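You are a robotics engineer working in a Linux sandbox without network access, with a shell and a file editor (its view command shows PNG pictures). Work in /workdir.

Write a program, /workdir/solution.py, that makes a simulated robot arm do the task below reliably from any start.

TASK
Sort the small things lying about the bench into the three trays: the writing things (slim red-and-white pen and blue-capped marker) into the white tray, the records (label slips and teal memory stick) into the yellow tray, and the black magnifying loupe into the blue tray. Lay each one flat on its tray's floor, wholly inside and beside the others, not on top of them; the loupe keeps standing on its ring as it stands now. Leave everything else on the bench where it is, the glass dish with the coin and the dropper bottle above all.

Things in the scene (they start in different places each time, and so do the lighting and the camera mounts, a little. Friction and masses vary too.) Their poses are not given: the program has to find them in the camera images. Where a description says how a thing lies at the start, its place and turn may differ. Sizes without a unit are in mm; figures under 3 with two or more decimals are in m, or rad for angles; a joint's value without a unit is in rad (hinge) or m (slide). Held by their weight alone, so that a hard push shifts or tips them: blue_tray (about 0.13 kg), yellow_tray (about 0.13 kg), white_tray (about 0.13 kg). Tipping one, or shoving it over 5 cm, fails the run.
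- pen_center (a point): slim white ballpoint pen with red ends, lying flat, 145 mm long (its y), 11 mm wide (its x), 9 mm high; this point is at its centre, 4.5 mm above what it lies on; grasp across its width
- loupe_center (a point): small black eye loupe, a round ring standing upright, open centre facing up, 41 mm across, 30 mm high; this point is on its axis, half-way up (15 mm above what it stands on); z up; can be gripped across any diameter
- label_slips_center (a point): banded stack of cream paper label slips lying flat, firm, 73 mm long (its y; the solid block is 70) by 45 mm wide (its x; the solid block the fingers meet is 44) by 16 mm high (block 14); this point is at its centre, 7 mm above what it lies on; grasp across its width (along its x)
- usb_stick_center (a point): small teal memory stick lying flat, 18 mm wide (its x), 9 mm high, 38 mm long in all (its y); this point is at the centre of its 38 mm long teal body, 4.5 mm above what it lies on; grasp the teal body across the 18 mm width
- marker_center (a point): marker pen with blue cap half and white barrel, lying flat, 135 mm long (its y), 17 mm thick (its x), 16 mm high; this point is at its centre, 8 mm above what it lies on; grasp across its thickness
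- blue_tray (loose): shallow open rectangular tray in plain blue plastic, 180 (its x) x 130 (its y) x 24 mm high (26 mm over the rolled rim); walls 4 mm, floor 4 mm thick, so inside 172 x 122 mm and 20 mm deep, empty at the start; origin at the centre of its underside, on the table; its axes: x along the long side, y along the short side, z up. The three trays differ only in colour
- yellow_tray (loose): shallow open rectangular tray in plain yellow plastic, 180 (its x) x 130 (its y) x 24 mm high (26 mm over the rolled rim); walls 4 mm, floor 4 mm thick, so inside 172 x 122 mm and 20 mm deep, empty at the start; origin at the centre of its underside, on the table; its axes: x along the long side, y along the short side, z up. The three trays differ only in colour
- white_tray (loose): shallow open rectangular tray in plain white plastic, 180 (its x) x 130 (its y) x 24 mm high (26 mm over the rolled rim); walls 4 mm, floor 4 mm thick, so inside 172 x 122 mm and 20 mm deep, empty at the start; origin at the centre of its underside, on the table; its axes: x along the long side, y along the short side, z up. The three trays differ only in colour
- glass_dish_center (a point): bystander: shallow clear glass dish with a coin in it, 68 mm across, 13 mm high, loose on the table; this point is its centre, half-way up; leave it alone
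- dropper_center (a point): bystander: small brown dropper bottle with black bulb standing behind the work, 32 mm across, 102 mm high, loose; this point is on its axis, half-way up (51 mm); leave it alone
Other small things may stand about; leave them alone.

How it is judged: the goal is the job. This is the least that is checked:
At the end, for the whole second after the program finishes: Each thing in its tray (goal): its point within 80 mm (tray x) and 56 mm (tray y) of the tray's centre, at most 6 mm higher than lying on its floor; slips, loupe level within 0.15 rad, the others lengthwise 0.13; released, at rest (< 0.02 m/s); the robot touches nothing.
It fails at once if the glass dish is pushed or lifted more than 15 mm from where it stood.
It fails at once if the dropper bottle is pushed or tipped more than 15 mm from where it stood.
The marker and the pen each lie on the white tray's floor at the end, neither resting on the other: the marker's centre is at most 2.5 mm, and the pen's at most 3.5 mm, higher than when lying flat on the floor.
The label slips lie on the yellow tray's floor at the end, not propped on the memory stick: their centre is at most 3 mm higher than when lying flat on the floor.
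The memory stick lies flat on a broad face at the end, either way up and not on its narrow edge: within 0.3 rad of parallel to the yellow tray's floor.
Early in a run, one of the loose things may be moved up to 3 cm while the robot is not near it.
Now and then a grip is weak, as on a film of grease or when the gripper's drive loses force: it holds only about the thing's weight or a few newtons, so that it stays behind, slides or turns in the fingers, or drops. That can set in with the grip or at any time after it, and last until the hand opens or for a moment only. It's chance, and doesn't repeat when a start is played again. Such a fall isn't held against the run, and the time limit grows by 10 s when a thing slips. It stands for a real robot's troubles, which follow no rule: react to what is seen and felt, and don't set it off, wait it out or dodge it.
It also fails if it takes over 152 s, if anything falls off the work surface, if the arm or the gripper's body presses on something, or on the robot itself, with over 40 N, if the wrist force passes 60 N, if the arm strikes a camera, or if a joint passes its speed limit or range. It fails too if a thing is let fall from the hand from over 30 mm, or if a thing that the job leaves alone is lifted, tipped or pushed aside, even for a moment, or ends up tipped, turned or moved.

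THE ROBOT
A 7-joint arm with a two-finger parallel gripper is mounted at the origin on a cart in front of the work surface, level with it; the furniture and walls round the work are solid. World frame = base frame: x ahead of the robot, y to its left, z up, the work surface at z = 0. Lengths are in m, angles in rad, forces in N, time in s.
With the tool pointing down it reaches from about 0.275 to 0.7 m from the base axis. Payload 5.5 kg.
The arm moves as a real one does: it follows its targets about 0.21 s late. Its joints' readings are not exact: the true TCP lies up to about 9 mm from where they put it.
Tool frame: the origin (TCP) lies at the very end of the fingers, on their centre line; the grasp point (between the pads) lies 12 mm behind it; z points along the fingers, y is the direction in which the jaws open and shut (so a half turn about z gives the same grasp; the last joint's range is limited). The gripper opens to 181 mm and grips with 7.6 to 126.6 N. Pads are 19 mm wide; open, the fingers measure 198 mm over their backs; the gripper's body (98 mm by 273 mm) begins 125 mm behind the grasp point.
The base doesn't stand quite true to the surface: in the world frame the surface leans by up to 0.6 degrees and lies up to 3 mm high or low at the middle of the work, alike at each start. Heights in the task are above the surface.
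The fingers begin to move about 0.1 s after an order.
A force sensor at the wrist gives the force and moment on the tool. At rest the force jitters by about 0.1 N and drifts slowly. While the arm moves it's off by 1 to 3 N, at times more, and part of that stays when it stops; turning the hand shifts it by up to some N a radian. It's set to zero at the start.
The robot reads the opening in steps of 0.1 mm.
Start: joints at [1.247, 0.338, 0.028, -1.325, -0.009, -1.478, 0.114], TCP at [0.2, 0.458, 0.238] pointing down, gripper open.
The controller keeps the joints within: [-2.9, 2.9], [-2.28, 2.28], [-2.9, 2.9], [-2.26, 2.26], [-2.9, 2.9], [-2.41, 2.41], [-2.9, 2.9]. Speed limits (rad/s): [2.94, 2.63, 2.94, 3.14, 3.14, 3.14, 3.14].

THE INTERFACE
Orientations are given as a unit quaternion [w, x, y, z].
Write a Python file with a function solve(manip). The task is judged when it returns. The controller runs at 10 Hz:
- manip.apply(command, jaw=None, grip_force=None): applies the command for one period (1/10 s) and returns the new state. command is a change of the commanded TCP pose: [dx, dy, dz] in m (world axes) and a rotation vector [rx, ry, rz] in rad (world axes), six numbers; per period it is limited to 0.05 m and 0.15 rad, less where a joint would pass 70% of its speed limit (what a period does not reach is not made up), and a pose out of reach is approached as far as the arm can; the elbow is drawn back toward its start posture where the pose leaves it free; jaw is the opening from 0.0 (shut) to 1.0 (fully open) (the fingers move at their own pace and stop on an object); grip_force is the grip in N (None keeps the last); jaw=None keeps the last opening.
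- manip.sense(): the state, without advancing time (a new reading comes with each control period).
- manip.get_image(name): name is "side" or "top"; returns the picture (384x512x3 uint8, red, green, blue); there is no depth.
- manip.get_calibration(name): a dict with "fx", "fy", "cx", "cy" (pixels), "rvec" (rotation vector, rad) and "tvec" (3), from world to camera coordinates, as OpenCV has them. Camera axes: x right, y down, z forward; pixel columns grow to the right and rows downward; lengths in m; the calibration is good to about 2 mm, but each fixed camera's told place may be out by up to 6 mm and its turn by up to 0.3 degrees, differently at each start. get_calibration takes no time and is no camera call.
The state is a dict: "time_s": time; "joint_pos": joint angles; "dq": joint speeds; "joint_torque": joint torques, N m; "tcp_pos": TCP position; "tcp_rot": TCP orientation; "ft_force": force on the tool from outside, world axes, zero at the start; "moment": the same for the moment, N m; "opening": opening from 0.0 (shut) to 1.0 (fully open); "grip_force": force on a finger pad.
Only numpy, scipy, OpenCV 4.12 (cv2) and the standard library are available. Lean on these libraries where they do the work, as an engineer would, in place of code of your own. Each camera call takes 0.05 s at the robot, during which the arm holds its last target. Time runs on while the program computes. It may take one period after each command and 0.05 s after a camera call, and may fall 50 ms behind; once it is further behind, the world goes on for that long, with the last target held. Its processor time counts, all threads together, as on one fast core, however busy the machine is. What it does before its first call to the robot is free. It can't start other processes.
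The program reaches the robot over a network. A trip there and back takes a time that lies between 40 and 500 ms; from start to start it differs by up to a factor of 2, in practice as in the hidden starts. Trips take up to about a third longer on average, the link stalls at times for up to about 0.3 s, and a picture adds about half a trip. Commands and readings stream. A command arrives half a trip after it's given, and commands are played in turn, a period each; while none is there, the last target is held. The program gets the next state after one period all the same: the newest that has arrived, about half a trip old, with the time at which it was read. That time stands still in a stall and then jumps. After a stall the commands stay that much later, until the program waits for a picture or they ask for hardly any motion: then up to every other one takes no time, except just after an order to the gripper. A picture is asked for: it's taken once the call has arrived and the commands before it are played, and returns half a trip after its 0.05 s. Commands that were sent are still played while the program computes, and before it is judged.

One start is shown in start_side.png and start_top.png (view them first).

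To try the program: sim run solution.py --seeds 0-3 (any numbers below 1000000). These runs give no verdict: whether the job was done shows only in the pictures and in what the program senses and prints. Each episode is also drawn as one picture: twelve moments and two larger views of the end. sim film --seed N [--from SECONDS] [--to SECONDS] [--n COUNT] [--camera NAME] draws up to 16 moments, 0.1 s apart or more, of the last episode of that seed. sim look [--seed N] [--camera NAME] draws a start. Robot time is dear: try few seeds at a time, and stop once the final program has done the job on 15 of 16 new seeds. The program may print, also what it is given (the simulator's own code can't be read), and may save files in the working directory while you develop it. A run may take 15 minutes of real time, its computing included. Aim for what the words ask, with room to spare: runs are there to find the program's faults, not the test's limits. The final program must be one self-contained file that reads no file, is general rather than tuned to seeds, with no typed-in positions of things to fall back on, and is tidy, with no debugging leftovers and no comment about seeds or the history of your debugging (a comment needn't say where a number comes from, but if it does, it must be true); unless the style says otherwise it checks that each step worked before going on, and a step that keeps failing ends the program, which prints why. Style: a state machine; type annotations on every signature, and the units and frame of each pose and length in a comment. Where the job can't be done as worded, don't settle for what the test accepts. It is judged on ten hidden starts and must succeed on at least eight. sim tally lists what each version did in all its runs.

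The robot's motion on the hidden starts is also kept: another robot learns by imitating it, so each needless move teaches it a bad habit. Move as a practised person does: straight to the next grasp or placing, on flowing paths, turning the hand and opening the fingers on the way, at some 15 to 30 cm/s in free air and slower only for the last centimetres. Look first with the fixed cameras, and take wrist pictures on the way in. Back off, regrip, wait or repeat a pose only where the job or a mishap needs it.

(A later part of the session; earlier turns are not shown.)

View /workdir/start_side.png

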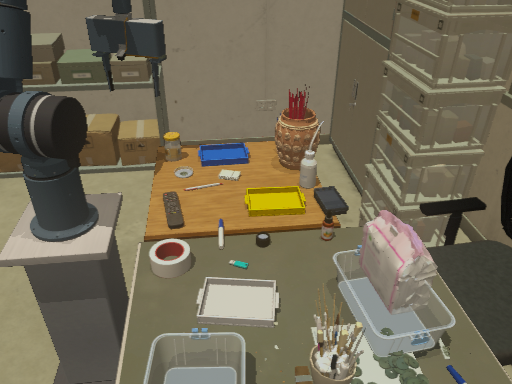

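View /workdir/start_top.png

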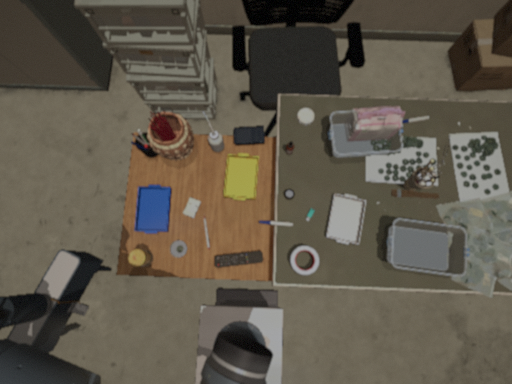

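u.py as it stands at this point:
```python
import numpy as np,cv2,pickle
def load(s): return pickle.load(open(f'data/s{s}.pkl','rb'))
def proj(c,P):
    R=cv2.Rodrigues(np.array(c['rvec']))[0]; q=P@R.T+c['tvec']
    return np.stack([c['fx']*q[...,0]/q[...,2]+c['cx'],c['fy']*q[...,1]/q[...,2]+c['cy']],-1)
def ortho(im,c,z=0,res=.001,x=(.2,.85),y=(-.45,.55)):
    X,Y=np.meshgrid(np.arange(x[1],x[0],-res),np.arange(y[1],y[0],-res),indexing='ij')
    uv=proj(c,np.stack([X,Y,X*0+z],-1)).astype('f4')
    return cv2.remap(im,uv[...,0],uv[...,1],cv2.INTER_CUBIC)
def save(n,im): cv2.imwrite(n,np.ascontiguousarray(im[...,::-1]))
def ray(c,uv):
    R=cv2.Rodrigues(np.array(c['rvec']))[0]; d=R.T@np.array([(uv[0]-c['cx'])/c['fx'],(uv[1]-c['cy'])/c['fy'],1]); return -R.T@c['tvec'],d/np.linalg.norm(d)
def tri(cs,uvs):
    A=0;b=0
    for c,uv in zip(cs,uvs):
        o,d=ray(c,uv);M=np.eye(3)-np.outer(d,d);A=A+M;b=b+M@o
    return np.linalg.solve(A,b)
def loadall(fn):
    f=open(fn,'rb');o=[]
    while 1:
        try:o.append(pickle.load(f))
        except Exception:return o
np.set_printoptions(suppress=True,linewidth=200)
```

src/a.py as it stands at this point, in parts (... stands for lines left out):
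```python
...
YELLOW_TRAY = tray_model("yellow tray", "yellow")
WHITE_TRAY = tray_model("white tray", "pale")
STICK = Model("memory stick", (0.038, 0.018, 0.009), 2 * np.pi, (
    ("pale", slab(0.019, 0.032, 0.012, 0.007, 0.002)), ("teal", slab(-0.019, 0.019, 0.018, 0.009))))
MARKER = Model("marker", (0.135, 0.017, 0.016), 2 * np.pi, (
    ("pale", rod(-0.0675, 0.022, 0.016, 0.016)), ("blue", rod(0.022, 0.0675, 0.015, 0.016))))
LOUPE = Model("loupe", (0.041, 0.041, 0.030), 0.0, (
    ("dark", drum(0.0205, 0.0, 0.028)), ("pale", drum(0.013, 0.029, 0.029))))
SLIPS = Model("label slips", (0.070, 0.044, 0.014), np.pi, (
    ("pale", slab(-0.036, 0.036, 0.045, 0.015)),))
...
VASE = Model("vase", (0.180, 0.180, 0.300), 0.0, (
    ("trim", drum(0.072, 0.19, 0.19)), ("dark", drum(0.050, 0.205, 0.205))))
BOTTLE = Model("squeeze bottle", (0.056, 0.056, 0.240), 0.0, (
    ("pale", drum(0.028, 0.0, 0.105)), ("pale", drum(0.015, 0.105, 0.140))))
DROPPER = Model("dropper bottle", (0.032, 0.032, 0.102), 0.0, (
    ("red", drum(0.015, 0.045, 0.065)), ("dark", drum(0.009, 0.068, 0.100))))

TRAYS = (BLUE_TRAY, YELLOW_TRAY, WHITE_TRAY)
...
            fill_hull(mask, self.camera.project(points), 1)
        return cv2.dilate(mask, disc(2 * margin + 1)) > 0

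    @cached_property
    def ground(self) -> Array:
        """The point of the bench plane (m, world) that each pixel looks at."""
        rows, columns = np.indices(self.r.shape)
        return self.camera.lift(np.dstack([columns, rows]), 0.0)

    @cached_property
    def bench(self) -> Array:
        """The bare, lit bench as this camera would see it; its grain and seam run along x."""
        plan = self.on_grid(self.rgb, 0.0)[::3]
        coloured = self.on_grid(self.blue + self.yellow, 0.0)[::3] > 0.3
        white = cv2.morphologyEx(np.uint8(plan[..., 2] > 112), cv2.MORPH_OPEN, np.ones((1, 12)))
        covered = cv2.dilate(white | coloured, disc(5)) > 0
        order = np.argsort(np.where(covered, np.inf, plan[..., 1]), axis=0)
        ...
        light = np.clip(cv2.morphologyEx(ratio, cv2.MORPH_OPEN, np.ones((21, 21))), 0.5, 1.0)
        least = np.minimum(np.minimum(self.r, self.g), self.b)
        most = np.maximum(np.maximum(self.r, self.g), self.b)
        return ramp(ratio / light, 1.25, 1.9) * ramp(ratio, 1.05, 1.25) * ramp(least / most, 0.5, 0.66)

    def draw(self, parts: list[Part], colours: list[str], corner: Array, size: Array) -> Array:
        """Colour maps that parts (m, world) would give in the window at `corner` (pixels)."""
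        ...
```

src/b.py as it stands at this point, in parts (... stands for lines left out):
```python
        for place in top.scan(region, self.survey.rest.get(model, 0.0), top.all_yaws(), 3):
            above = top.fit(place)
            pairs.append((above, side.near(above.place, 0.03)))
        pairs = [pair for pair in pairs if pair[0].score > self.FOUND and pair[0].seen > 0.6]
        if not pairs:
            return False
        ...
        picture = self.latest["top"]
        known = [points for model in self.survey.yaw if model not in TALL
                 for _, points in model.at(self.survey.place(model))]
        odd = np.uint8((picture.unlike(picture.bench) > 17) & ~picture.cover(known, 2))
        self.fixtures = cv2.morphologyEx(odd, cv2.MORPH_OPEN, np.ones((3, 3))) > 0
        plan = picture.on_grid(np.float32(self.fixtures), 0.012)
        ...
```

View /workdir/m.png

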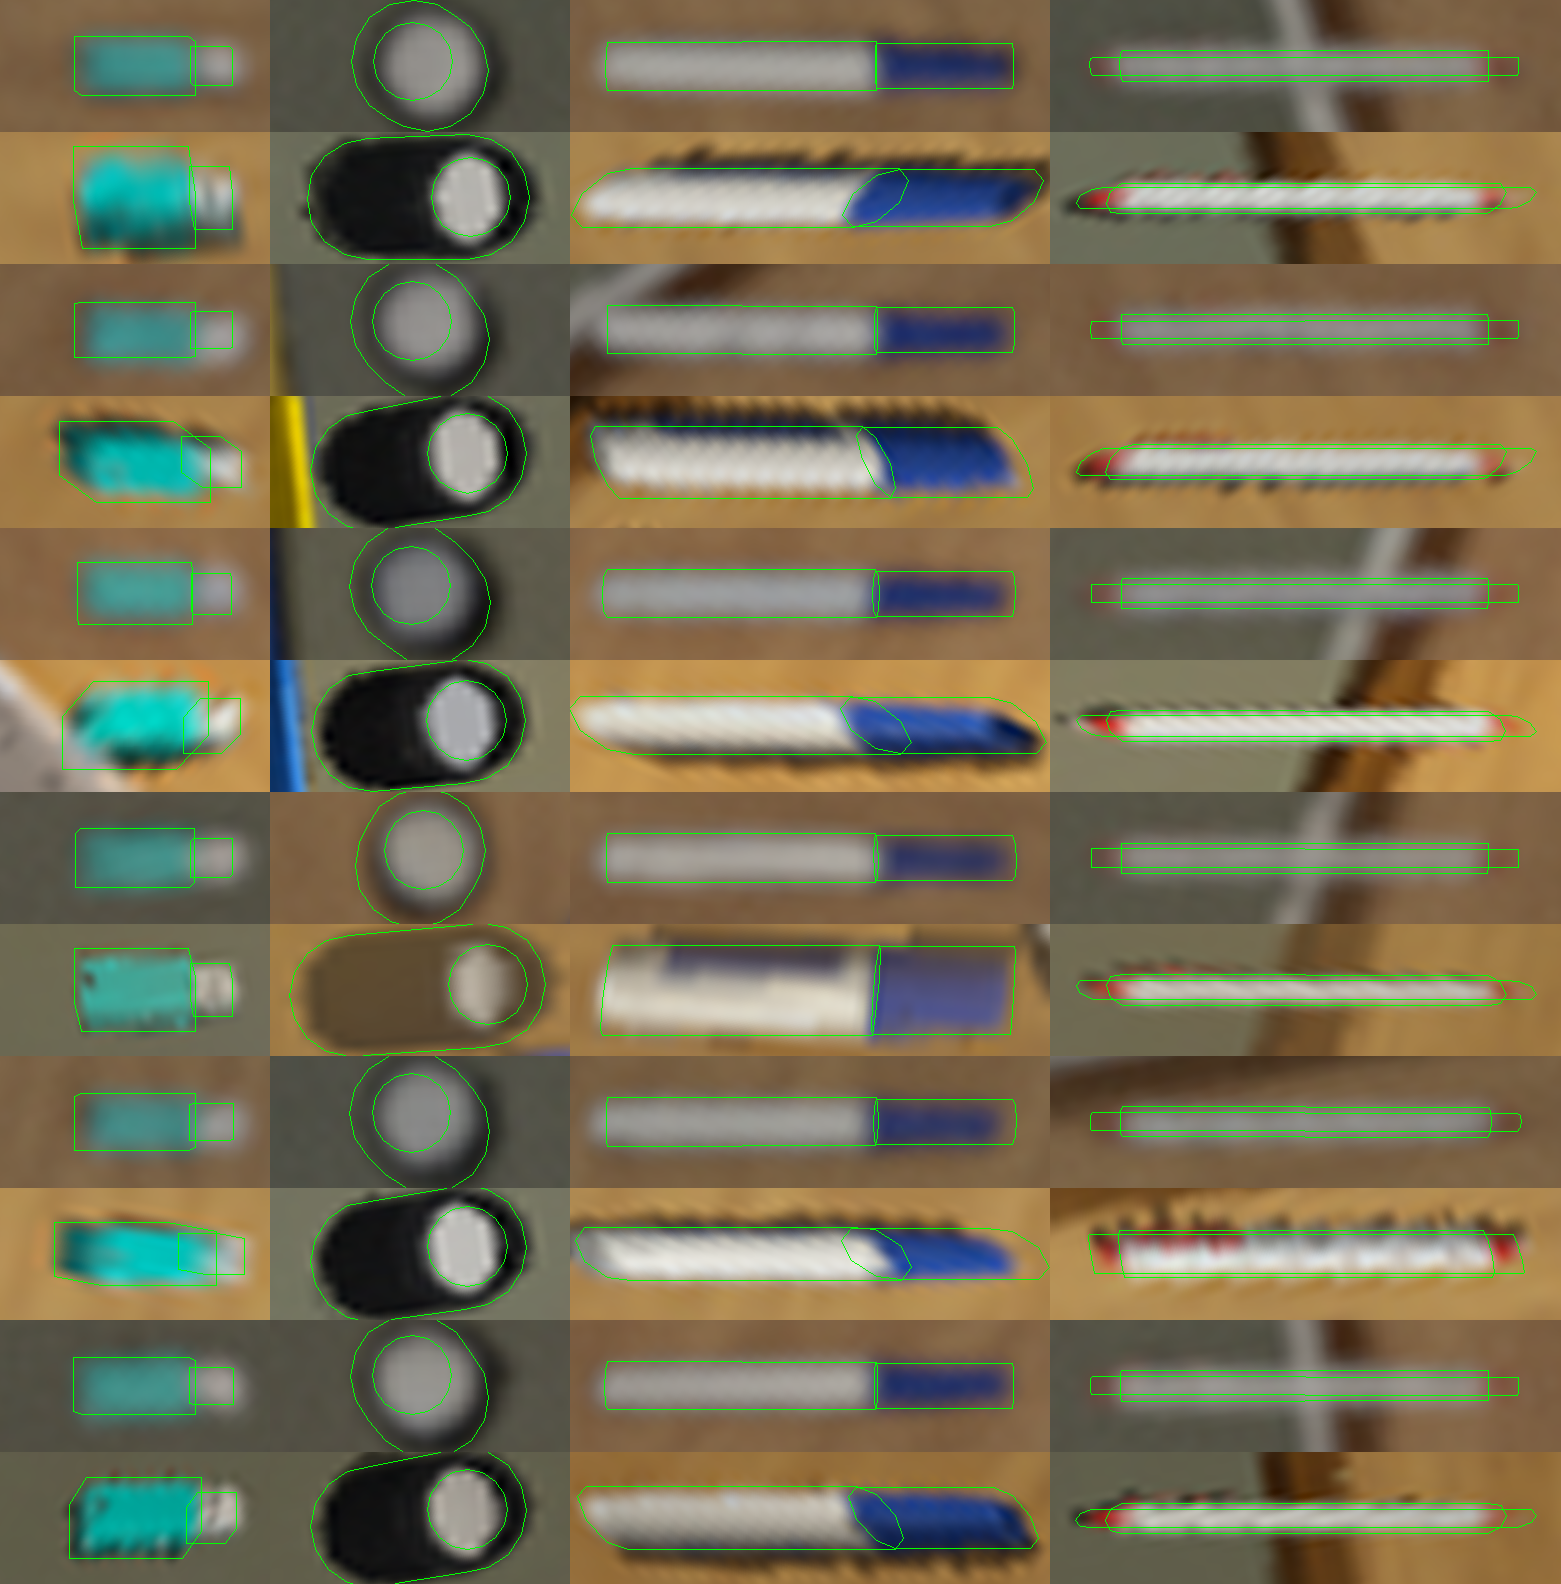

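```bash
cd /workdir; cat > ed.py <<'E'
def rep(fn,*pairs):
    t=open(fn).read()
    for a,b in zip(pairs[::2],pairs[1::2]):
        assert t.count(a)==1,(t.count(a),a)
        t=t.replace(a,b)
    open(fn,'w').write(t)
E
python3 - <<'E'
from ed import rep
rep('src/a.py','slab(0.019, 0.032,','slab(0.019, 0.035,','drum(0.013, 0.029, 0.029)','drum(0.0145, 0.024, 0.024)','drum(0.0205, 0.0, 0.028)','drum(0.0205, 0.0, 0.026)',
'("pale", drum(0.028, 0.0, 0.105)), ("pale", drum(0.015, 0.105, 0.140))','("bright", drum(0.025, 0.095, 0.095)), ("bright", drum(0.014, 0.105, 0.140))',
'''        return ramp(ratio / light, 1.25, 1.9) * ramp(ratio, 1.05, 1.25) * ramp(least / most, 0.5, 0.66)
''','''        neutral = ramp(least / most, 0.5, 0.66) * (1 - self.teal) * (1 - self.blue)
        return ramp(ratio / light, 1.25, 1.9) * ramp(ratio, 1.05, 1.25) * neutral
''','''    @cached_property
    def trim(''','''    @cached_property
    def bright(self) -> Array:
        """Small patches that are lighter than both the bench and the floor."""
        return ramp(cv2.morphologyEx(np.maximum(self.b, 95), cv2.MORPH_TOPHAT, np.ones((21, 21))), 10, 45)

    @cached_property
    def trim(''','("red", drum(0.015, 0.045, 0.065)), ("dark", drum(0.009, 0.068, 0.100))','("dark", drum(0.015, 0.030, 0.065)), ("dark", drum(0.009, 0.068, 0.100))')
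rep('src/b.py','''        odd = np.uint8((picture.unlike(picture.bench) > 17) &''','''        odd = np.uint8((picture.unlike(picture.bench) > 2 + 0.17 * picture.g) &''',
"pair[0].score > self.FOUND and","pair[0].score > (0.5 if model in TALL else self.FOUND) and")
E
cat > src/c.py <<'E'

    def recheck(self, model: Model, name: str) -> Match:
        """Look for a thing about its known place, and follow it if it has clearly moved."""
        finder, place = self.finder(name, model), self.survey.place(model)
        before = finder.fit(place, refine=False)
        if before.seen < 0.4 or before.score > 0.94:
            return before
        match = finder.near(place, 0.045, 0.26 if model in GOALS and model.symmetry else 0.0)
        shift = np.linalg.norm(match.place[:2] - place[:2])
        if shift > 0.006 and match.seen > 0.4 and match.score > max(0.7, before.score + 0.4 * (1 - before.score)):
            self.survey.put(model, match.place)
            self.survey.sight_thing(model, match)
            return match
        return before

    def recover(self, model: Model, spot: Array, names: tuple[str, ...]) -> bool:
        """Find a thing that was lost near a spot (m, world) in these cameras' latest pictures."""
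        self.survey.yaw.pop(model, None)
        self.survey.rest[model] = TRAY_FLOOR  # it may be in a tray, so trays must not hide it
        if "top" in names:
            return self.search(model, self.within(0.27, 0.8) & ~self.fixtures)
        finder = self.finder("side", model)
        region = finder.picture.cover([drum(0.05, 0.0, 0.0) + spot * [1, 1, 0]], 0)
        for place in finder.scan(region, self.survey.bench_z(spot), finder.all_yaws(), 1):
            match = finder.fit(place)
            if match.score > 0.78 and match.seen > 0.8:
                self.survey.put(model, match.place)
                return self.survey.sight_thing(model, match)
        return False

    def room(self, points: Array, model: Model, tray: Model | None) -> Array:
        """Level distance (m) from points (m, world) to anything but `model`, on the bench or in a tray."""
        survey = self.survey
        distances = [other.distance(survey.place(other), points) for other in survey.yaw
                     if other is not model and other is not tray]
        if tray is None:
            cells = (points[..., :2] - GRID[0, 0, :2]) / GRID_STEP
            distances.append(map_coordinates(self.free, np.moveaxis(cells, -1, 0), order=1, mode="nearest") - 0.004)
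        else:
            place = survey.place(tray)
            local = (points[..., :2] - place[:2]) @ turn(place[3])[:2, :2]
            distances.append((TRAY_INSIDE - np.abs(local)).min(axis=-1))
        return np.min(distances, axis=0)

    def tray_of(self, model: Model) -> Model | None:
        """The tray that a thing's centre is in."""
        place = self.survey.place(model)
        return next((tray for tray in TRAYS if tray.distance(self.survey.place(tray), place) < 0), None)

    def is_sorted(self, model: Model) -> bool:
        """Whether a thing lies wholly inside its tray and clear of the others."""
        place = self.survey.place(model)
        points = outline(model) @ turn(place[3]).T + place[:3]
        return bool(self.room(points, model, GOALS[model]).min() > 0.001)


# ---------------------------------------------------------------- planning

# Height of the fingertips above what a thing lies on (m): aimed for, and most that still holds it.
TIP_HEIGHT = {PEN: (0.0015, 0.003), STICK: (0.002, 0.0045), MARKER: (0.003, 0.006),
              SLIPS: (0.004, 0.008), LOUPE: (0.009, 0.016)}
# Spots for each thing as (x, y, yaw) in its tray's frame (m, rad); they leave room for a neighbour.
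QUARTERS = np.arange(4) * np.pi / 2
LANES = [(0.0, y, yaw) for y in (-0.021, 0.021, -0.033, 0.033) for yaw in QUARTERS[::2]]
SPOTS = {
    PEN: LANES,
    MARKER: LANES,
    SLIPS: [(x, 0.0, yaw) for x in (-0.032, 0.032, -0.042, 0.042) for yaw in QUARTERS],
    STICK: [(x, y, yaw) for x in (-0.042, 0.042, -0.056, 0.056) for y in (0.0, -0.03, 0.03) for yaw in QUARTERS],
    LOUPE: [(x, 0.0, yaw) for x in (0.0, -0.03, 0.03) for yaw in np.arange(16) * np.pi / 8],
}
TILTS = np.array([0.0, 0.15, -0.15, 0.3, -0.3, 0.45, -0.45])  # rad
REACH = 0.745  # of the wrist from the base axis (m)
TRAVEL_Z = 0.085  # TCP height between places (m, world)
HOVER_Z = 0.05  # TCP height for a last look before going down (m, world)
SPEED, CLIMB, SPIN = 0.28, 0.17, 1.3  # level (m/s), vertical (m/s), turning (rad/s)


@dataclass
class Grip:
    """How the hand sits on a thing."""
    offset: float  # of the TCP along the thing's x (m)
    angle: float  # of tool x from the thing's x (rad)
    width: float  # of the thing between the jaws (m)
    gap: float = 0.0  # opening on the way down (m)
    tilt: float = 0.0  # rad
    slack: float = 0.0  # sideways error that the fingers can bear (m)

    def hand_pose(self, place: Array) -> Array:
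        """The hand pose on a thing at this place, with the TCP level with its underside."""
        return np.r_[place[:3] + turn(place[3])[:, 0] * self.offset, place[3] + self.angle, self.tilt]

    @property
    def release_gap(self) -> float:
        """Opening (m) for letting go."""
        return self.width + 0.010


def outline(model: Model) -> Array:
    """Points round a thing's footprint (m, thing frame)."""
    if not model.symmetry:
        return drum(model.size[0] / 2, 0.0, 0.0)[::2]
    front = max(model.size[0] / 2, *(points[:, 0].max() for _, points in model.parts))
    return np.array([[x, side * model.size[1] / 2, 0.0]
                     for x in np.linspace(-model.size[0] / 2, front, 11) for side in (-1, 1)])


def finger_prints(grip: Grip, gap: float) -> Array:
    """Points (m, thing frame) on the backs of the fingers when they are `gap` (m) apart."""
    points = np.array([[x * PAD_WIDTH / 2, side * (gap / 2 + FINGER_THICKNESS), 0.0]
                       for x in (-1, 0, 1) for side in (-1, 1)])
    return points @ turn(grip.angle).T + [grip.offset, 0.0, 0.0]


def shortfall(value: Array, wanted: float) -> Array:
    """Cost of a clearance (m): 0 at `wanted` or more, 1 at none, and rising steeply beyond."""
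    return np.square(np.maximum(1 - value / wanted, 0.0))


def smooth_path(poses: list[Array]) -> Array:
    """Hand poses, one per period, that run through these with rounded corners, rest to rest."""
    corners = np.array(poses)
    moves = np.diff(corners, axis=0)
    spans = np.max([np.linalg.norm(moves[:, :3], axis=1) / SPEED, np.abs(moves[:, 2]) / CLIMB,
                    np.hypot(moves[:, 3], 2 * moves[:, 4]) / SPIN], axis=0)
    times = np.r_[0.0, np.cumsum(spans + 1e-6)]
    ticks = np.arange(-3, np.ceil(times[-1] / PERIOD) + 4) * PERIOD
    path = np.column_stack([np.interp(ticks, times, column) for column in corners.T])
    return gaussian_filter1d(path, 1.8, axis=0, mode="nearest", radius=3)[1:]


class Planner:
    """Chooses the order, the grips, the spots in the trays and the paths."""

    def __init__(self, scene: Scene) -> None:
        self.scene, self.survey = scene, scene.survey

    def headroom(self, poses: Array) -> Array:
        """Distance (m) between the hand's body and the tall bystanders at these hand poses."""
        x, y, z, yaw, tilt = np.moveaxis(poses, -1, 0)
        cos, sin = np.cos(tilt)[..., None], np.sin(tilt)[..., None]
        least = np.ones_like(x)
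        for model, solid in itertools.product(self.survey.yaw.keys() & TALL, (HAND_BODY, HAND_BRACKET)):
            place = self.survey.place(model)
            ahead = (place[0] - x) * np.cos(yaw) + (place[1] - y) * np.sin(yaw)
            aside = (place[1] - y) * np.cos(yaw) - (place[0] - x) * np.sin(yaw)
            extent = solid[:, 0] * cos - solid[:, 2] * sin
            bottom = z + (-solid[:, 0] * sin - solid[:, 2] * cos).min(axis=-1)
            level = np.hypot(ahead - np.clip(ahead, extent.min(axis=-1), extent.max(axis=-1)),
                             np.maximum(np.abs(aside) - solid[:, 1].max(), 0.0)) - model.size[0] / 2
            least = np.minimum(least, np.maximum(level, bottom - model.size[2]))
        return least

    def pose_costs(self, poses: list[Array]) -> tuple[Array, Array]:
        """Every tilt and half turn of each hand pose (pose x turn x tilt x 5), and their costs."""
        half_turns = np.arange(-2, 3)
        variants = np.tile(np.array(poses)[:, None, None, :], (1, len(half_turns), len(TILTS), 1))
        variants[..., 3] = wrap(variants[..., 3]) + np.pi * half_turns[:, None]
        variants[..., 4] = TILTS
        x, y, _, yaw, tilt = np.moveaxis(variants, -1, 0)
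        lean = LINK_STEPS[-1, 2] * np.sin(tilt)
        wrist_x, wrist_y = x + lean * np.cos(yaw), y + lean * np.sin(yaw)
        last_joint = np.arctan2(wrist_y, wrist_x) + 0.1 - yaw
        return variants, (12 * shortfall(self.headroom(variants), 0.028) + 3 * np.abs(tilt)
                          + 300 * np.maximum(np.hypot(wrist_x, wrist_y) - REACH, 0.0)
                          + 1000 * (np.abs(last_joint) > 2.55) + 0.1 * np.square(last_joint))

    def grips(self, model: Model) -> list[tuple[Grip, float]]:
        """The ways to grip a thing, each with the opening that leaves most slack, and their costs."""
        length, width, _ = model.size
        if model is LOUPE:
            options = [(Grip(0.0, angle, width), 0.0) for angle in np.arange(16) * np.pi / 16]
        elif model in (PEN, MARKER):
            options = [(Grip(x, 0.0, width), 50 * abs(x)) for x in (0.0, -0.01, 0.01, -0.02, 0.02)]
        else:
            options = [(Grip(x * length, 0.0, width), 3 * abs(x)) for x in (0.0, -0.15, 0.15)]
            options.append((Grip(0.0, np.pi / 2, length), 2.5))
        place, margins = self.survey.place(model), np.arange(0.014, 0.003, -0.001)
        for grip, _ in options:
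            grip.gap = grip.width + (0.016 if model is STICK and grip.angle else 0.0)  # room for the plug
        prints = np.array([[finger_prints(grip, grip.gap + 2 * m) for m in margins] for grip, _ in options])
        room = self.scene.room(prints @ turn(place[3]).T + place[:3], model, self.scene.tray_of(model))
        for (grip, _), slack in zip(options, np.minimum(room.min(axis=-1), margins)):
            grip.gap += 2 * margins[slack.argmax()]
            grip.slack = slack.max()
        return [(grip, cost + 10 * shortfall(grip.slack, 0.013)) for grip, cost in options]

    def spots(self, model: Model, grips: list[Grip]) -> tuple[list[Array], Array]:
        """The places in its tray for a thing, and their costs with each grip (grip x place)."""
        tray = self.survey.place(GOALS[model])
        places = [np.r_[tray[:3] + turn(tray[3]) @ [x, y, TRAY_FLOOR], tray[3] + yaw] for x, y, yaw in SPOTS[model]]
        shapes = np.array([np.vstack([outline(model), finger_prints(grip, grip.release_gap)]) for grip in grips])
        points = np.stack([shapes @ turn(place[3]).T + place[:3] for place in places], axis=1)
        room = self.scene.room(points, model, GOALS[model]).min(axis=-1)
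        return places, 10 * shortfall(room, 0.016) + 10 * np.linalg.norm(np.array(SPOTS[model])[:, :2], axis=1)

    def next_thing(self, things: list[Model], hand: Array) -> Model:
        """The first of the order with least travel; crowded things wait for their neighbours to go."""
        where = {model: self.survey.place(model)[:2] for model in (*things, *TRAYS)}
        crowding = {model: min(cost for _, cost in self.grips(model)) for model in things}

        def effort(order: tuple[Model, ...]) -> float:
            starts = [hand[:2]] + [where[GOALS[model]] for model in order]
            return sum(np.linalg.norm(where[model] - start) - 0.1 * i * crowding[model]
                       for i, (model, start) in enumerate(zip(order, starts)))

        return min(itertools.permutations(things), key=effort)[0]

    def grasp(self, model: Model, hand: Array) -> tuple[Grip, Array]:
        """The grip and hand pose that suit both picking a thing up and laying it down."""
        grips, grip_costs = zip(*self.grips(model))
        places, spot_costs = self.spots(model, grips)
        picks, costs = self.pose_costs([grip.hand_pose(self.survey.place(model)) for grip in grips])
        costs += np.array(grip_costs)[:, None, None] + 0.5 * np.abs(picks[..., 3:] - hand[3:]).sum(axis=-1)
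        for i, grip in enumerate(grips):
            puts, put_costs = self.pose_costs([grip.hand_pose(place) for place in places])
            put_costs += spot_costs[i][:, None, None]
            for k, yaw in enumerate(picks[i, :, 0, 3]):
                costs[i, k] += (put_costs + 0.5 * np.abs(puts[..., 3] - yaw))[:, k % 2::2].min(axis=(0, 1))
        i, k, j = np.unravel_index(costs.argmin(), costs.shape)
        grips[i].angle += np.pi * k
        grips[i].tilt = TILTS[j]
        return grips[i], picks[i, k, j]

    def laying(self, model: Model, grip: Grip, hand: Array) -> tuple[Array, Array]:
        """The place in its tray for the thing in the hand, and the hand pose for it."""
        places, spot_costs = self.spots(model, [grip])
        puts, costs = self.pose_costs([grip.hand_pose(place) for place in places])
        held = np.s_[:, ::2, list(TILTS).index(grip.tilt)]
        puts, costs = puts[held], costs[held] + spot_costs.T + 0.5 * np.abs(puts[held][..., 3] - hand[3])
        i, k = np.unravel_index(costs.argmin(), costs.shape)
        return places[i], puts[i, k]

    def path(self, start: Array, end: Array) -> Array:
        """Up, over and down between two hand poses, bent toward the base round tall bystanders."""
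        distance = np.linalg.norm(end[:2] - start[:2])
        height = max(TRAVEL_Z if distance > 0.04 else HOVER_Z, end[2])
        rise, fall = start.copy(), end.copy()
        rise[2], fall[2] = max(start[2], height), height
        paths = [smooth_path([start, rise, fall, end])]
        wanted = min(0.025, self.headroom(np.array([start, end])).min() - 0.002)
        for pull in (0.03, 0.06, 0.09, 0.13):
            if self.headroom(paths[-1]).min() >= wanted:
                break
            bends = [rise + share * (fall - rise) for share in (0.2, 0.8)]
            for bend, beside in zip(bends, (rise, fall)):
                bend[:2] *= 1 - pull / np.linalg.norm(bend[:2])
                bend[3:] = beside[3:]
            paths.append(smooth_path([start, rise, *bends, fall, end]))
        return max(paths, key=lambda path: self.headroom(path).min())


# ---------------------------------------------------------------- moving

GRIP_FORCE = 14.0  # N


class Hand:
    """Streams hand poses to the robot. Its poses are as the joints read them, not the true ones."""

    def __init__(self, manip: Any) -> None:
        self.manip = manip
        self.state = manip.sense()
        self.rotation = Rotation.from_quat(self.state["tcp_rot"], scalar_first=True)  # commanded
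        heading = self.rotation.apply([1.0, 0.0, 0.0])
        self.pose = np.r_[self.state["tcp_pos"], np.arctan2(heading[1], heading[0]), 0.0]  # commanded
        self.lifts = [0.0] * 5  # the latest upward forces on the tool (N)
        self.stalled = False  # no new reading came in the last period

    @property
    def gap(self) -> float:
        """Opening of the jaws (m)."""
        return self.state["opening"] * JAW_SPAN

    @property
    def push(self) -> float:
        """How much the upward force (N) has just risen."""
        return self.lifts[-1] - float(np.median(self.lifts[:-1]))

    def step(self, pose: Array, gap: float | None = None) -> None:
        """Command a hand pose, and a jaw opening (m), for one period."""
        rotation = hand_rotation(pose)
        command = np.r_[pose[:3] - self.pose[:3], (rotation * self.rotation.inv()).as_rotvec()]
        state = self.manip.apply(command, *((None, None) if gap is None else (gap / JAW_SPAN, GRIP_FORCE)))
        self.stalled = state["time_s"] - self.state["time_s"] < PERIOD / 4
        self.state, self.pose, self.rotation = state, pose.copy(), rotation
        self.lifts = self.lifts[1:] + [state["ft_force"][2]]

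    def step_z(self, z: float, gap: float | None = None) -> None:
        """Command a TCP height (m), and a jaw opening (m), for one period."""
        self.step(np.r_[self.pose[:2], z, self.pose[3:]], gap)

    def descent(self, path: Array, creep_z: float, creep: float) -> Iterator[bool]:
        """Follow a path, slowing its last drop to `creep` (m/s) by height `creep_z` (m).

        The arm is stiff and lags, so only a creep makes a touch gentle.
        Yields after each period whether the hand is slow enough to feel a light touch.
        """
        poses, end = iter(path), path[-1]
        while not np.allclose(self.pose, end, rtol=0.0, atol=1e-7):
            pose = next(poses, end).copy()
            above = max(self.pose[2] - creep_z, 0.0)
            slow = above < 0.002
            sink = 0.0 if slow and self.stalled else (creep + 3.5 * above) * PERIOD
            pose[2] = max(pose[2], self.pose[2] - sink)
            sinking = pose[2] <= self.pose[2]
            self.step(pose)
            yield slow and sinking


# ---------------------------------------------------------------- the job

class State(Enum):
    SURVEY = auto()  # find everything
    CHOOSE = auto()  # decide on the next thing
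    APPROACH = auto()  # move over it and check where it and the fingers are
    REACH = auto()  # bring the open fingers down round it
    CLOSE = auto()  # grip it and check its width
    CARRY = auto()  # take it to its tray and down to the floor
    RELEASE = auto()  # let go
    RECOVER = auto()  # find it again after a miss or a slip
    INSPECT = auto()  # check the result
    DONE = auto()
    FAILED = auto()


class Sorter:
    """The state machine. Each state's method does one step, checks it and names the next state."""

    TRIES = 5  # grasps of one thing
    DEADLINE = 140.0  # no new grasp is begun after this (s)
    TOUCH, BLOCKED = 1.5, 9.0  # rise in force (N) that is a touch when slow, and at any speed

    def __init__(self, manip: Any) -> None:
        self.manip = manip
        self.scene = Scene({name: Camera(name, manip.get_calibration(name)) for name in ("top", "side")})
        self.survey = self.scene.survey
        self.planner = Planner(self.scene)
        self.hand = Hand(manip)
        self.todo = list(GOALS)
        self.tries = dict.fromkeys(GOALS, 0)
        self.trouble = ""  # what last went wrong
        self.thing = self.todo[0]
        self.grip = Grip(0.0, 0.0, 0.0)
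        self.target = np.zeros(5)  # true hand pose aimed for, TCP level with the thing's underside
        self.spot = np.zeros(4)  # place in the tray that the thing is taken to
        self.held_z = 0.0  # read TCP height at the grasp, less the tray floor if on one (m)
        self.held_row = np.zeros_like(self.survey.mean)  # see surface_row, at the grasp

    def run(self) -> None:
        """Step through the states until the job is done or has failed."""
        steps = {State.SURVEY: self.first_look, State.CHOOSE: self.choose, State.APPROACH: self.approach,
                 State.REACH: self.reach, State.CLOSE: self.close, State.CARRY: self.carry,
                 State.RELEASE: self.release, State.RECOVER: self.recover, State.INSPECT: self.inspect}
        state = State.SURVEY
        while state in steps:
            state = steps[state]()
        print("All five things are in their trays." if state is State.DONE else f"Stopped: {self.trouble}.")

    def report(self, trouble: str, state: State) -> State:
        """Note what went wrong, and pass on the state that deals with it."""
        self.trouble = trouble
        if state is not State.FAILED:
            print(f"{self.hand.state['time_s']:.1f} s: {trouble}")
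        return state

    def look(self, *names: str) -> None:
        """Take a picture with each of these cameras."""
        for name in names:
            image = self.manip.get_image(name)
            self.hand.state = self.manip.sense()
            self.scene.add(name, image, self.hand.state)

    def surface_row(self, joints: Array, point: Array) -> Array:
        """How the read TCP height on the bench at a point (m, world) depends on the survey's state."""
        return self.survey.bench_row(point) - self.survey.arm_rows(joints)[2]

    def aim(self) -> tuple[Array, Array]:
        """The hand pose to command for the target's x and y, and surface_row there."""
        joints = joints_for(self.target, self.hand.state["joint_pos"])
        pose = self.target.copy()
        pose[:3] -= self.survey.arm_error(joints)
        return pose, self.surface_row(joints, self.target)

    def rise(self, z: float) -> None:
        """Go straight up to a TCP height (m), if below it."""
        start = self.hand.pose
        if start[2] < z - 0.01:
            for pose in smooth_path([start, np.r_[start[:2], z, start[3:]]]):
                self.hand.step(pose)

    def first_look(self) -> State:
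        self.look("top", "side")
        missing = self.scene.find_all()
        if missing:
            return self.report("cannot find the " + ", ".join(model.name for model in missing), State.FAILED)
        for name in ("top", "side"):
            self.scene.sight_fingers(name, self.hand.state)
        return State.CHOOSE

    def choose(self) -> State:
        if not self.todo:
            return State.INSPECT
        retry = self.thing in self.todo and self.tries[self.thing] in (1, 2)
        if not retry:
            self.thing = self.planner.next_thing(self.todo, self.hand.pose)
        self.tries[self.thing] += 1
        if self.tries[self.thing] > self.TRIES or self.hand.state["time_s"] > self.DEADLINE:
            self.rise(TRAVEL_Z)
            return self.report(f"no tries or time left for the {self.thing.name} ({self.trouble})", State.FAILED)
        self.grip, self.target = self.planner.grasp(self.thing, self.hand.pose)
        return State.APPROACH

    def approach(self) -> State:
        hand, (hover, _) = self.hand, self.aim()
        hover[2] = HOVER_Z
        gap = self.grip.gap
        for pose in self.planner.path(hand.pose, hover):
            if gap and hand.state["tcp_pos"][2] > 0.03:
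                hand.step(pose, gap)
                gap = None
            else:
                hand.step(pose)
        self.look("side")
        self.scene.sight_fingers("side", hand.state)
        self.scene.recheck(self.thing, "side")
        self.grip, self.target = self.planner.grasp(self.thing, hand.pose)
        return State.REACH

    def reach(self) -> State:
        hand, survey, (end, row) = self.hand, self.survey, self.aim()
        base = survey.rest[self.thing] + PAD_WIDTH / 2 * abs(np.sin(self.grip.tilt))
        touch_z, doubt = row @ survey.mean + base, np.hypot(survey.spread(row), 0.0005)
        wanted, most = TIP_HEIGHT[self.thing]
        end[2] = touch_z + min(wanted, most - 2.5 * doubt)
        hand.step(hand.pose, self.grip.gap)
        for slow in hand.descent(self.planner.path(hand.pose, end), touch_z + 3 * doubt, 0.0025):
            if slow and hand.push > self.TOUCH:
                z = hand.state["tcp_pos"][2]
                survey.update(np.array([z - touch_z]), row[None], np.eye(1) * 0.0005 ** 2)
                hand.step_z(z + max(wanted, 0.002))
                break
            if hand.push > self.BLOCKED:
                hand.step_z(hand.state["tcp_pos"][2] + 0.015)
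                return self.report(f"the fingers met something over the {self.thing.name}", State.RECOVER)
        return State.CLOSE

    def close(self) -> State:
        hand = self.hand
        hand.step(hand.pose, 0.0)
        self.look("side")
        self.scene.recheck(GOALS[self.thing], "side")
        for _ in range(12):
            before = hand.gap
            hand.step(hand.pose)
            if not hand.stalled and (hand.state["grip_force"] > 0.7 * GRIP_FORCE and hand.gap < self.grip.width + 0.003 or abs(hand.gap - before) < 0.0003):
                break
        if not 0.6 * self.grip.width < hand.gap < self.grip.width + 0.008:
            return self.report(f"the jaws closed to {hand.gap * 1000:.0f} mm on the {self.thing.name}", State.RECOVER)
        self.held_z = hand.state["tcp_pos"][2] - self.survey.rest[self.thing]
        self.held_row = self.surface_row(hand.state["joint_pos"], self.target)
        return State.CARRY

    def carry(self) -> State:
        hand, survey = self.hand, self.survey
        self.spot, self.target = self.planner.laying(self.thing, self.grip, hand.pose)
        end, row = self.aim()
        row -= self.held_row
        touch_z, doubt = self.held_z + TRAY_FLOOR + row @ survey.mean, np.hypot(survey.spread(row), 0.0005)
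        spare = max(self.held_z - self.held_row @ survey.mean - 2 * survey.spread(self.held_row), 0.0)
        end[2] = touch_z - 3 * doubt - 0.002
        creep_z = touch_z + max(3 * doubt - spare / 2, 0.001)
        for slow in hand.descent(self.planner.path(hand.pose, end), creep_z, 0.003 + min(spare, 0.003)):
            if hand.gap < 0.5 * self.grip.width:
                return self.report(f"the {self.thing.name} slipped out", State.RECOVER)
            z = hand.state["tcp_pos"][2]
            arrived = np.linalg.norm(hand.state["tcp_pos"][:2] - end[:2]) < 0.02
            if arrived and hand.push > (self.TOUCH if slow else self.BLOCKED):
                survey.update(np.array([z - touch_z]), row[None], np.eye(1) * 0.001 ** 2)
                self.target[2] = z
                return State.RELEASE
        self.target[2] = hand.pose[2]
        return State.RELEASE

    def release(self) -> State:
        hand = self.hand
        hand.step_z(self.target[2] + 0.001, self.grip.release_gap)
        self.survey.put(self.thing, self.spot)
        self.todo.remove(self.thing)
        self.look("side")
        for model in self.todo:
            self.scene.recheck(model, "side")
        for _ in range(15):
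            hand.step(hand.pose)
            if hand.gap > self.grip.release_gap - 0.003:
                return State.CHOOSE
        return self.report("the jaws do not open", State.FAILED)

    def recover(self) -> State:
        hand, thing = self.hand, self.thing
        spot = self.survey.place(thing)[:3]
        for _ in range(2):
            hand.step(hand.pose, self.grip.gap)
        self.rise(TRAVEL_Z)
        self.look("side")
        found = self.scene.recover(thing, spot, ("side",))
        for bearing in (None, 1.0, -1.0):
            if found:
                break
            if bearing is not None:
                aside = np.r_[0.45 * np.cos(bearing), 0.45 * np.sin(bearing), 0.24, bearing, 0.0]
                for pose in self.planner.path(hand.pose, aside):
                    hand.step(pose)
            self.look("top", "side")
            found = self.scene.recover(thing, spot, ("top", "side"))
        if not found:
            return self.report(f"cannot find the {thing.name} again", State.FAILED)
        if self.scene.is_sorted(thing):
            self.todo.remove(thing)
        return State.CHOOSE

    def inspect(self) -> State:
        self.rise(TRAVEL_Z)
        self.look("top", "side")
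        return State.DONE


def solve(manip: Any) -> None:
    """Sort the things on the bench into their trays."""
    cv2.setNumThreads(1)
    Sorter(manip).run()
E
cat > src/dev.py <<'E'


import pickle as _pk, time as _tm
_solve=solve
def solve(manip):
    cal={n:manip.get_calibration(n) for n in('top','side')}
    fn='data/r_%d.pkl'%(abs(cal['top']['tvec'][0])*1e7)
    F=open(fn,'wb');open('data/order.txt','a').write(fn+'\n');print('FILE',fn)
    def L(*a): _pk.dump(a,F);F.flush()
    L('cal',cal,manip.sense())
    def P(*a): L('txt','%.1f '%manip.sense()['time_s']+' '.join(str(x) for x in a))
    class M:
        sense=staticmethod(manip.sense);get_calibration=staticmethod(manip.get_calibration)
        def apply(s,c,j=None,f=None):
            r=manip.apply(c,j,f);L('ap',c,j,r);return r
        def get_image(s,n):
            r=manip.get_image(n);L('im',n,r,manip.sense());return r
    def wr(cls,name,after):
        o=getattr(cls,name);o=getattr(o,'o',o)
        def f(self,*a,**k):
            r=o(self,*a,**k);after(self,r,*a);return r
        f.o=o;setattr(cls,name,f)
    for n in 'first_look choose approach reach close carry release recover inspect'.split():
        wr(Sorter,n,lambda s,r,n=n:P(n,'->',r.name,s.thing.name,'gap %.1f z %.1f'%(s.hand.gap*1e3,s.hand.state['tcp_pos'][2]*1e3),(s.target.round(3).tolist(),{k:round(float(v),3) for k,v in vars(s.grip).items()}) if n in('choose','approach') else ''))
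    wr(Sorter,'report',lambda s,r,*a:P('!!!',a[0]))
    wr(Survey,'put',lambda s,r,m,p:manip.sense()['time_s']>2.5 and P('  put',m.name,p.round(3)))
    wr(Survey,'update',lambda s,r,res,rows,n:(len(res)==1 or rows[:,12:22].any() or not r) and P('  upd',(res*(1e3 if len(res)==1 else 1)).round(2),r,np.sqrt(n[0,0]).round(4)))
    #HOOK
    _solve(M())
E
cat > run.py <<'E'
import sys,subprocess,re,os,glob
from u import *
src=''.join(open(f'src/{x}.py').read() for x in 'abc')
open('solution.py','w').write(src)
hook=sys.argv[2] if len(sys.argv)>2 else ''
open('dev.py','w').write(src+open('src/dev.py').read().replace('#HOOK',hook))
for sd in sys.argv[1].split(','):
    o=subprocess.run(f'sim run dev.py --seeds {sd}',shell=True,capture_output=True,text=True);print('\n'.join(l for l in (o.stdout+o.stderr).split('\n') if l and not re.search('FILE|printed|^1 run',l)))
    os.rename(open('data/order.txt').read().split()[-1],f'data/run{sd}.pkl')
    for e in loadall(f'data/run{sd}.pkl'):
        if e[0]=='txt' and re.search(os.environ.get('G','.'),e[1]):print('   ',e[1])
E
sed -i "s/^print(arm.*//" tv.py; OMP_NUM_THREADS=1 python3 tv.py
python3 run.py 0 "TIP_HEIGHT.update({k:(v[0],-.004) for k,v in TIP_HEIGHT.items()})"
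```

```text
[-0.  0.  0.]
0 1.09 [] |blue .97 .97 |yell .97 .97 |whit .95 .90 |vase .70 |sque .89 |drop .87 |memo .86 .84 |mark .92 .89 |loup .79 .92 |labe .96 .91 |pen .90 .89 [[0.794, 0.31], [0.8, 0.137], [0.758, -0.212]]
1 0.72 [] |blue .97 .96 |yell .97 .97 |whit .96 .94 |vase .71 |sque .88 |drop .92 |memo .94 .93 |mark .89 .86 |loup .82 .92 |labe .96 .96 |pen .96 .85 [[0.793, 0.312], [0.799, 0.135], [0.78, -0.193]]
2 0.72 [] |blue .96 .97 |yell .97 .97 |whit .97 .87 |vase .69 |sque .80 |drop .85 |memo .90 .88 |mark .91 .88 |loup .84 .88 |labe .96 .93 |pen .96 .93 [[0.797, 0.316], [0.804, 0.144], [0.79, -0.197]]
3 0.72 [] |blue .96 .96 |yell .97 .97 |whit .96 .81 |vase .71 |sque .92 |drop .94 |memo .81 .85 |mark .90 .82 |loup .82 .93 |labe .97 .92 |pen .96 .89 [[0.793, 0.308], [0.801, 0.133], [0.754, -0.17]]
4 0.81 [] |blue .95 .96 |yell .97 .97 |whit .93 .90 |vase .70 |sque .91 |drop .95 |memo .82 .87 |mark .91 .84 |loup .86 .93 |labe .97 .93 |pen .88 .90 [[0.787, 0.305], [0.794, 0.132], [0.804, -0.173]]
5 0.77 [] |blue .96 .97 |yell .97 .97 |whit .96 .89 |vase .69 |sque .90 |drop .95 |memo .78 .89 |mark .91 .88 |loup .88 .93 |labe .97 .93 |pen .88 .90 [[0.788, 0.306], [0.795, 0.132], [0.735, -0.213]]
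6 0.84 [] |blue .96 .91 |yell .97 .97 |whit .95 .92 |vase .72 |sque .86 |drop .95 |memo .94 .91 |mark .84 .85 |loup .84 .92 |labe .97 .95 |pen .94 .91 [[0.796, 0.314], [0.801, 0.138], [0.754, -0.223]]
7 0.81 [] |blue .97 .97 |yell .97 .97 |whit .95 .85 |vase .70 |sque .88 |drop .96 |memo .93 .91 |mark .93 .92 |loup .84 .93 |labe .97 .89 |pen .96 .87 [[0.79, 0.314], [0.796, 0.138], [0.77, -0.18]]
8 0.8 [] |blue .95 .95 |yell .97 .93 |whit .96 .89 |vase .68 |sque .89 |drop .97 |memo .93 .87 |mark .90 .87 |loup .89 .92 |labe .97 .92 |pen .89 .90 [[0.793, 0.308], [0.797, 0.132], [0.719, -0.179]]
9 0.78 [] |blue .96 .91 |yell .97 .97 |whit .93 .76 |vase .69 |sque .86 |drop .93 |memo .80 |mark .91 .85 |loup .86 .92 |labe .97 .92 |pen .84 .90 [[0.794, 0.311], [0.802, 0.137], [0.759, -0.204]]
10 0.79 [] |blue .96 .85 |yell .97 .97 |whit .97 .96 |vase .71 |sque .92 |drop .88 |memo .94 .86 |mark .88 .84 |loup .80 .87 |labe .97 .92 |pen .89 .90 [[0.792, 0.314], [0.797, 0.137], [0.767, -0.176]]
11 0.76 [] |blue .96 .97 |yell .97 .86 |whit .93 .93 |vase .70 |sque .75 |drop .88 |memo .81 .82 |mark .89 .80 |loup .78 .90 |labe .96 .94 |pen .96 .86 [[0.787, 0.312], [0.838, -0.35], [0.774, -0.185]]
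12 0.79 [] |blue .96 .81 |yell .97 .97 |whit .96 .83 |vase .71 |sque .88 |drop .96 |memo .81 .85 |mark .90 .85 |loup .82 .91 |labe .97 .93 |pen .88 .90 [[0.791, 0.313], [0.797, 0.139], [0.783, -0.205]]
13 0.76 [] |blue .97 .94 |yell .97 .97 |whit .96 .88 |vase .74 |sque .90 |drop .92 |memo .79 .85 |mark .90 .85 |loup .82 .93 |labe .97 .93 |pen .95 .83 [[0.795, 0.314], [0.801, 0.138], [0.799, -0.185]]
14 0.75 [] |blue .96 .96 |yell .97 .95 |whit .97 .95 |vase .70 |sque .93 |drop .88 |memo .94 .92 |mark .92 .89 |loup .81 .92 |labe .97 .95 |pen .92 .90 [[0.787, 0.316], [0.795, 0.14], [0.751, -0.189]]
15 0.88 [] |blue .94 .96 |yell .97 .89 |whit .94 .93 |vase .72 |sque .86 |drop .95 |memo .92 .88 |mark .91 .89 |loup .88 .91 |labe .97 .94X |pen .90 .83 [[0.796, 0.319], [0.801, 0.143], [0.768, -0.204]]
blue tray 16 [ 0.4  0.1 -0.1 -0.1  0. ] [0.5 1.  0.6 1.  0.7]
yellow tray 16 [ 0.2  0.2 -0.   0.6  0.1] [0.5 1.5 0.6 1.4 0.8]
white tray 16 [-0.6  0.2 -0.1 -0.3  0.6] [0.6 1.5 1.  1.4 0.9]
memory stick 15 [-0.2 -1.5 -0.6  0.8 -1.8] [0.7 1.8 1.5 1.7 4.5]
marker 16 [-1.1  2.   2.9  0.4  0.2] [2.5 2.8 3.1 1.1 1.1]
loupe 16 [ 0.8 -1.1  0.8 -1.1  0. ] [0.7 1.5 0.7 1.5 0. ]
label slips 16 [-0.1 -0.4 -0.5 -0.3  0.7] [0.7 2.5 1.9 1.7 1.3]
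pen 16 [-0.3  1.7  2.  -0.2 -0. ] [1.1 3.2 2.7 1.7 0.6]
seed 0: ran (55.45 s, 0.78 s of it while the program computed)
  peaks (forces smoothed over 0.04 s; joint_speed as a share of its limit): {'wrist_N': 37.55, 'joint_speed': 0.47}
    All five things are in their trays.
seed 0 drawn, picture: /workdir/pics/film_20_0.png
    1.0   upd [-2.    1.25] True 0.4294
    1.0   upd [0.5 0. ] True 0.4999
    1.0 first_look -> CHOOSE memory stick gap 181.0 z 238.0 
    1.0 choose -> APPROACH marker gap 181.0 z 238.0 ([0.46, 0.069, 0.001, 2.031, 0.0], {'offset': 0.0, 'angle': 9.425, 'width': 0.017, 'gap': 0.045, 'tilt': 0.0, 'slack': 0.014})
    3.8   upd [ 1.  -1.5] True 0.4
    3.8 approach -> REACH marker gap 45.0 z 54.6 ([0.458, 0.07, -0.001, 2.031, 0.0], {'offset': 0.0, 'angle': 9.425, 'width': 0.017, 'gap': 0.045, 'tilt': 0.0, 'slack': 0.014})
    6.0   upd [4.62] True 0.0005
    6.1 reach -> CLOSE marker gap 45.0 z 2.2 
    6.5 close -> CARRY marker gap 15.1 z 2.2 
    11.0   upd [0.83] True 0.001
    11.0 carry -> RELEASE marker gap 15.1 z 6.3 
    11.1   put marker [5.170e-01 4.080e-01 5.000e-03 6.077e+00]
    11.5 release -> CHOOSE marker gap 26.6 z 6.9 
    11.5 choose -> APPROACH memory stick gap 26.6 z 6.9 ([0.627, 0.232, 0.001, 0.035, 0.0], {'offset': 0.0, 'angle': 9.425, 'width': 0.018, 'gap': 0.046, 'tilt': 0.0, 'slack': 0.014})
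    15.8   upd [-1.    0.75] True 0.4
    15.8 approach -> REACH memory stick gap 46.0 z 54.0 ([0.628, 0.233, 0.001, 0.035, 0.0], {'offset': 0.0, 'angle': 9.425, 'width': 0.018, 'gap': 0.046, 'tilt': 0.0, 'slack': 0.014})
    17.5   upd [0.91] True 0.0005
    17.6 reach -> CLOSE memory stick gap 46.0 z 3.3 
    18.0 close -> CARRY memory stick gap 17.8 z 5.5 
    21.3   upd [-0.27] True 0.001
    21.3 carry -> RELEASE memory stick gap 17.8 z 9.5 
    21.4   put memory stick [0.658 0.038 0.005 3.229]
    21.7 release -> CHOOSE memory stick gap 27.8 z 8.4 
    21.8 choose -> APPROACH loupe gap 27.8 z 8.4 ([0.444, -0.243, 0.001, 0.0, 0.0], {'offset': 0.0, 'angle': 6.283, 'width': 0.041, 'gap': 0.069, 'tilt': 0.0, 'slack': 0.014})
    24.7   upd [0.75 0.5 ] True 0.4
    24.8 approach -> REACH loupe gap 69.1 z 51.7 ([0.444, -0.242, 0.001, 0.0, 0.0], {'offset': 0.0, 'angle': 6.283, 'width': 0.041, 'gap': 0.069, 'tilt': 0.0, 'slack': 0.014})
    28.0   upd [0.4] True 0.0005
    28.1 reach -> CLOSE loupe gap 68.9 z 3.0 
    28.8 close -> CARRY loupe gap 39.7 z 11.4 
    31.8 carry -> RELEASE loupe gap 39.7 z 16.0 
    32.0   put loupe [ 5.010e-01 -4.020e-01  6.000e-03  6.077e+00]
    32.5 release -> CHOOSE loupe gap 50.8 z 12.7 
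    32.5 choose -> APPROACH label slips gap 50.8 z 12.7 ([0.572, -0.229, 0.002, -1.102, 0.0], {'offset': 0.0, 'angle': 3.142, 'width': 0.044, 'gap': 0.072, 'tilt': 0.0, 'slack': 0.014})
    34.8   upd [0.25 0.  ] True 0.4
    34.8 approach -> REACH label slips gap 71.9 z 52.8 ([0.572, -0.228, 0.002, -1.102, 0.0], {'offset': 0.0, 'angle': 3.142, 'width': 0.044, 'gap': 0.072, 'tilt': 0.0, 'slack': 0.014})
    37.0   upd [0.07] True 0.0005
    37.1 reach -> CLOSE label slips gap 71.9 z 3.5 
    37.5 close -> CARRY label slips gap 45.0 z 5.2 
    41.2   upd [-0.69] True 0.001
    41.2 carry -> RELEASE label slips gap 45.0 z 8.1 
    41.3   put label slips [0.584 0.033 0.005 1.659]
    41.6 release -> CHOOSE label slips gap 53.8 z 7.3 
    41.6 choose -> APPROACH pen gap 53.8 z 7.3 ([0.48, -0.124, 0.001, -1.281, 0.0], {'offset': 0.0, 'angle': 3.142, 'width': 0.011, 'gap': 0.039, 'tilt': 0.0, 'slack': 0.014})
    43.9   upd [ 0.5  -0.75] True 0.4
    43.9 approach -> REACH pen gap 39.0 z 52.6 ([0.479, -0.124, 0.001, -1.281, 0.0], {'offset': 0.0, 'angle': 3.142, 'width': 0.011, 'gap': 0.039, 'tilt': 0.0, 'slack': 0.014})
    46.5   upd [0.09] True 0.0005
    46.7 reach -> CLOSE pen gap 39.0 z 2.8 
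    47.1 close -> CARRY pen gap 9.4 z 2.9 
    52.1   upd [-0.09] True 0.001
    52.1 carry -> RELEASE pen gap 9.3 z 6.3 
    52.2   put pen [0.509 0.369 0.004 2.935]
    52.6 release -> CHOOSE pen gap 20.6 z 6.9 
    52.6 choose -> INSPECT pen gap 20.6 z 6.9 ([0.509, 0.369, 0.006, -0.206, 0.0], {'offset': 0.0, 'angle': 3.142, 'width': 0.011, 'gap': 0.039, 'tilt': 0.0, 'slack': 0.014})
    54.1 inspect -> DONE pen gap 21.0 z 84.6
```

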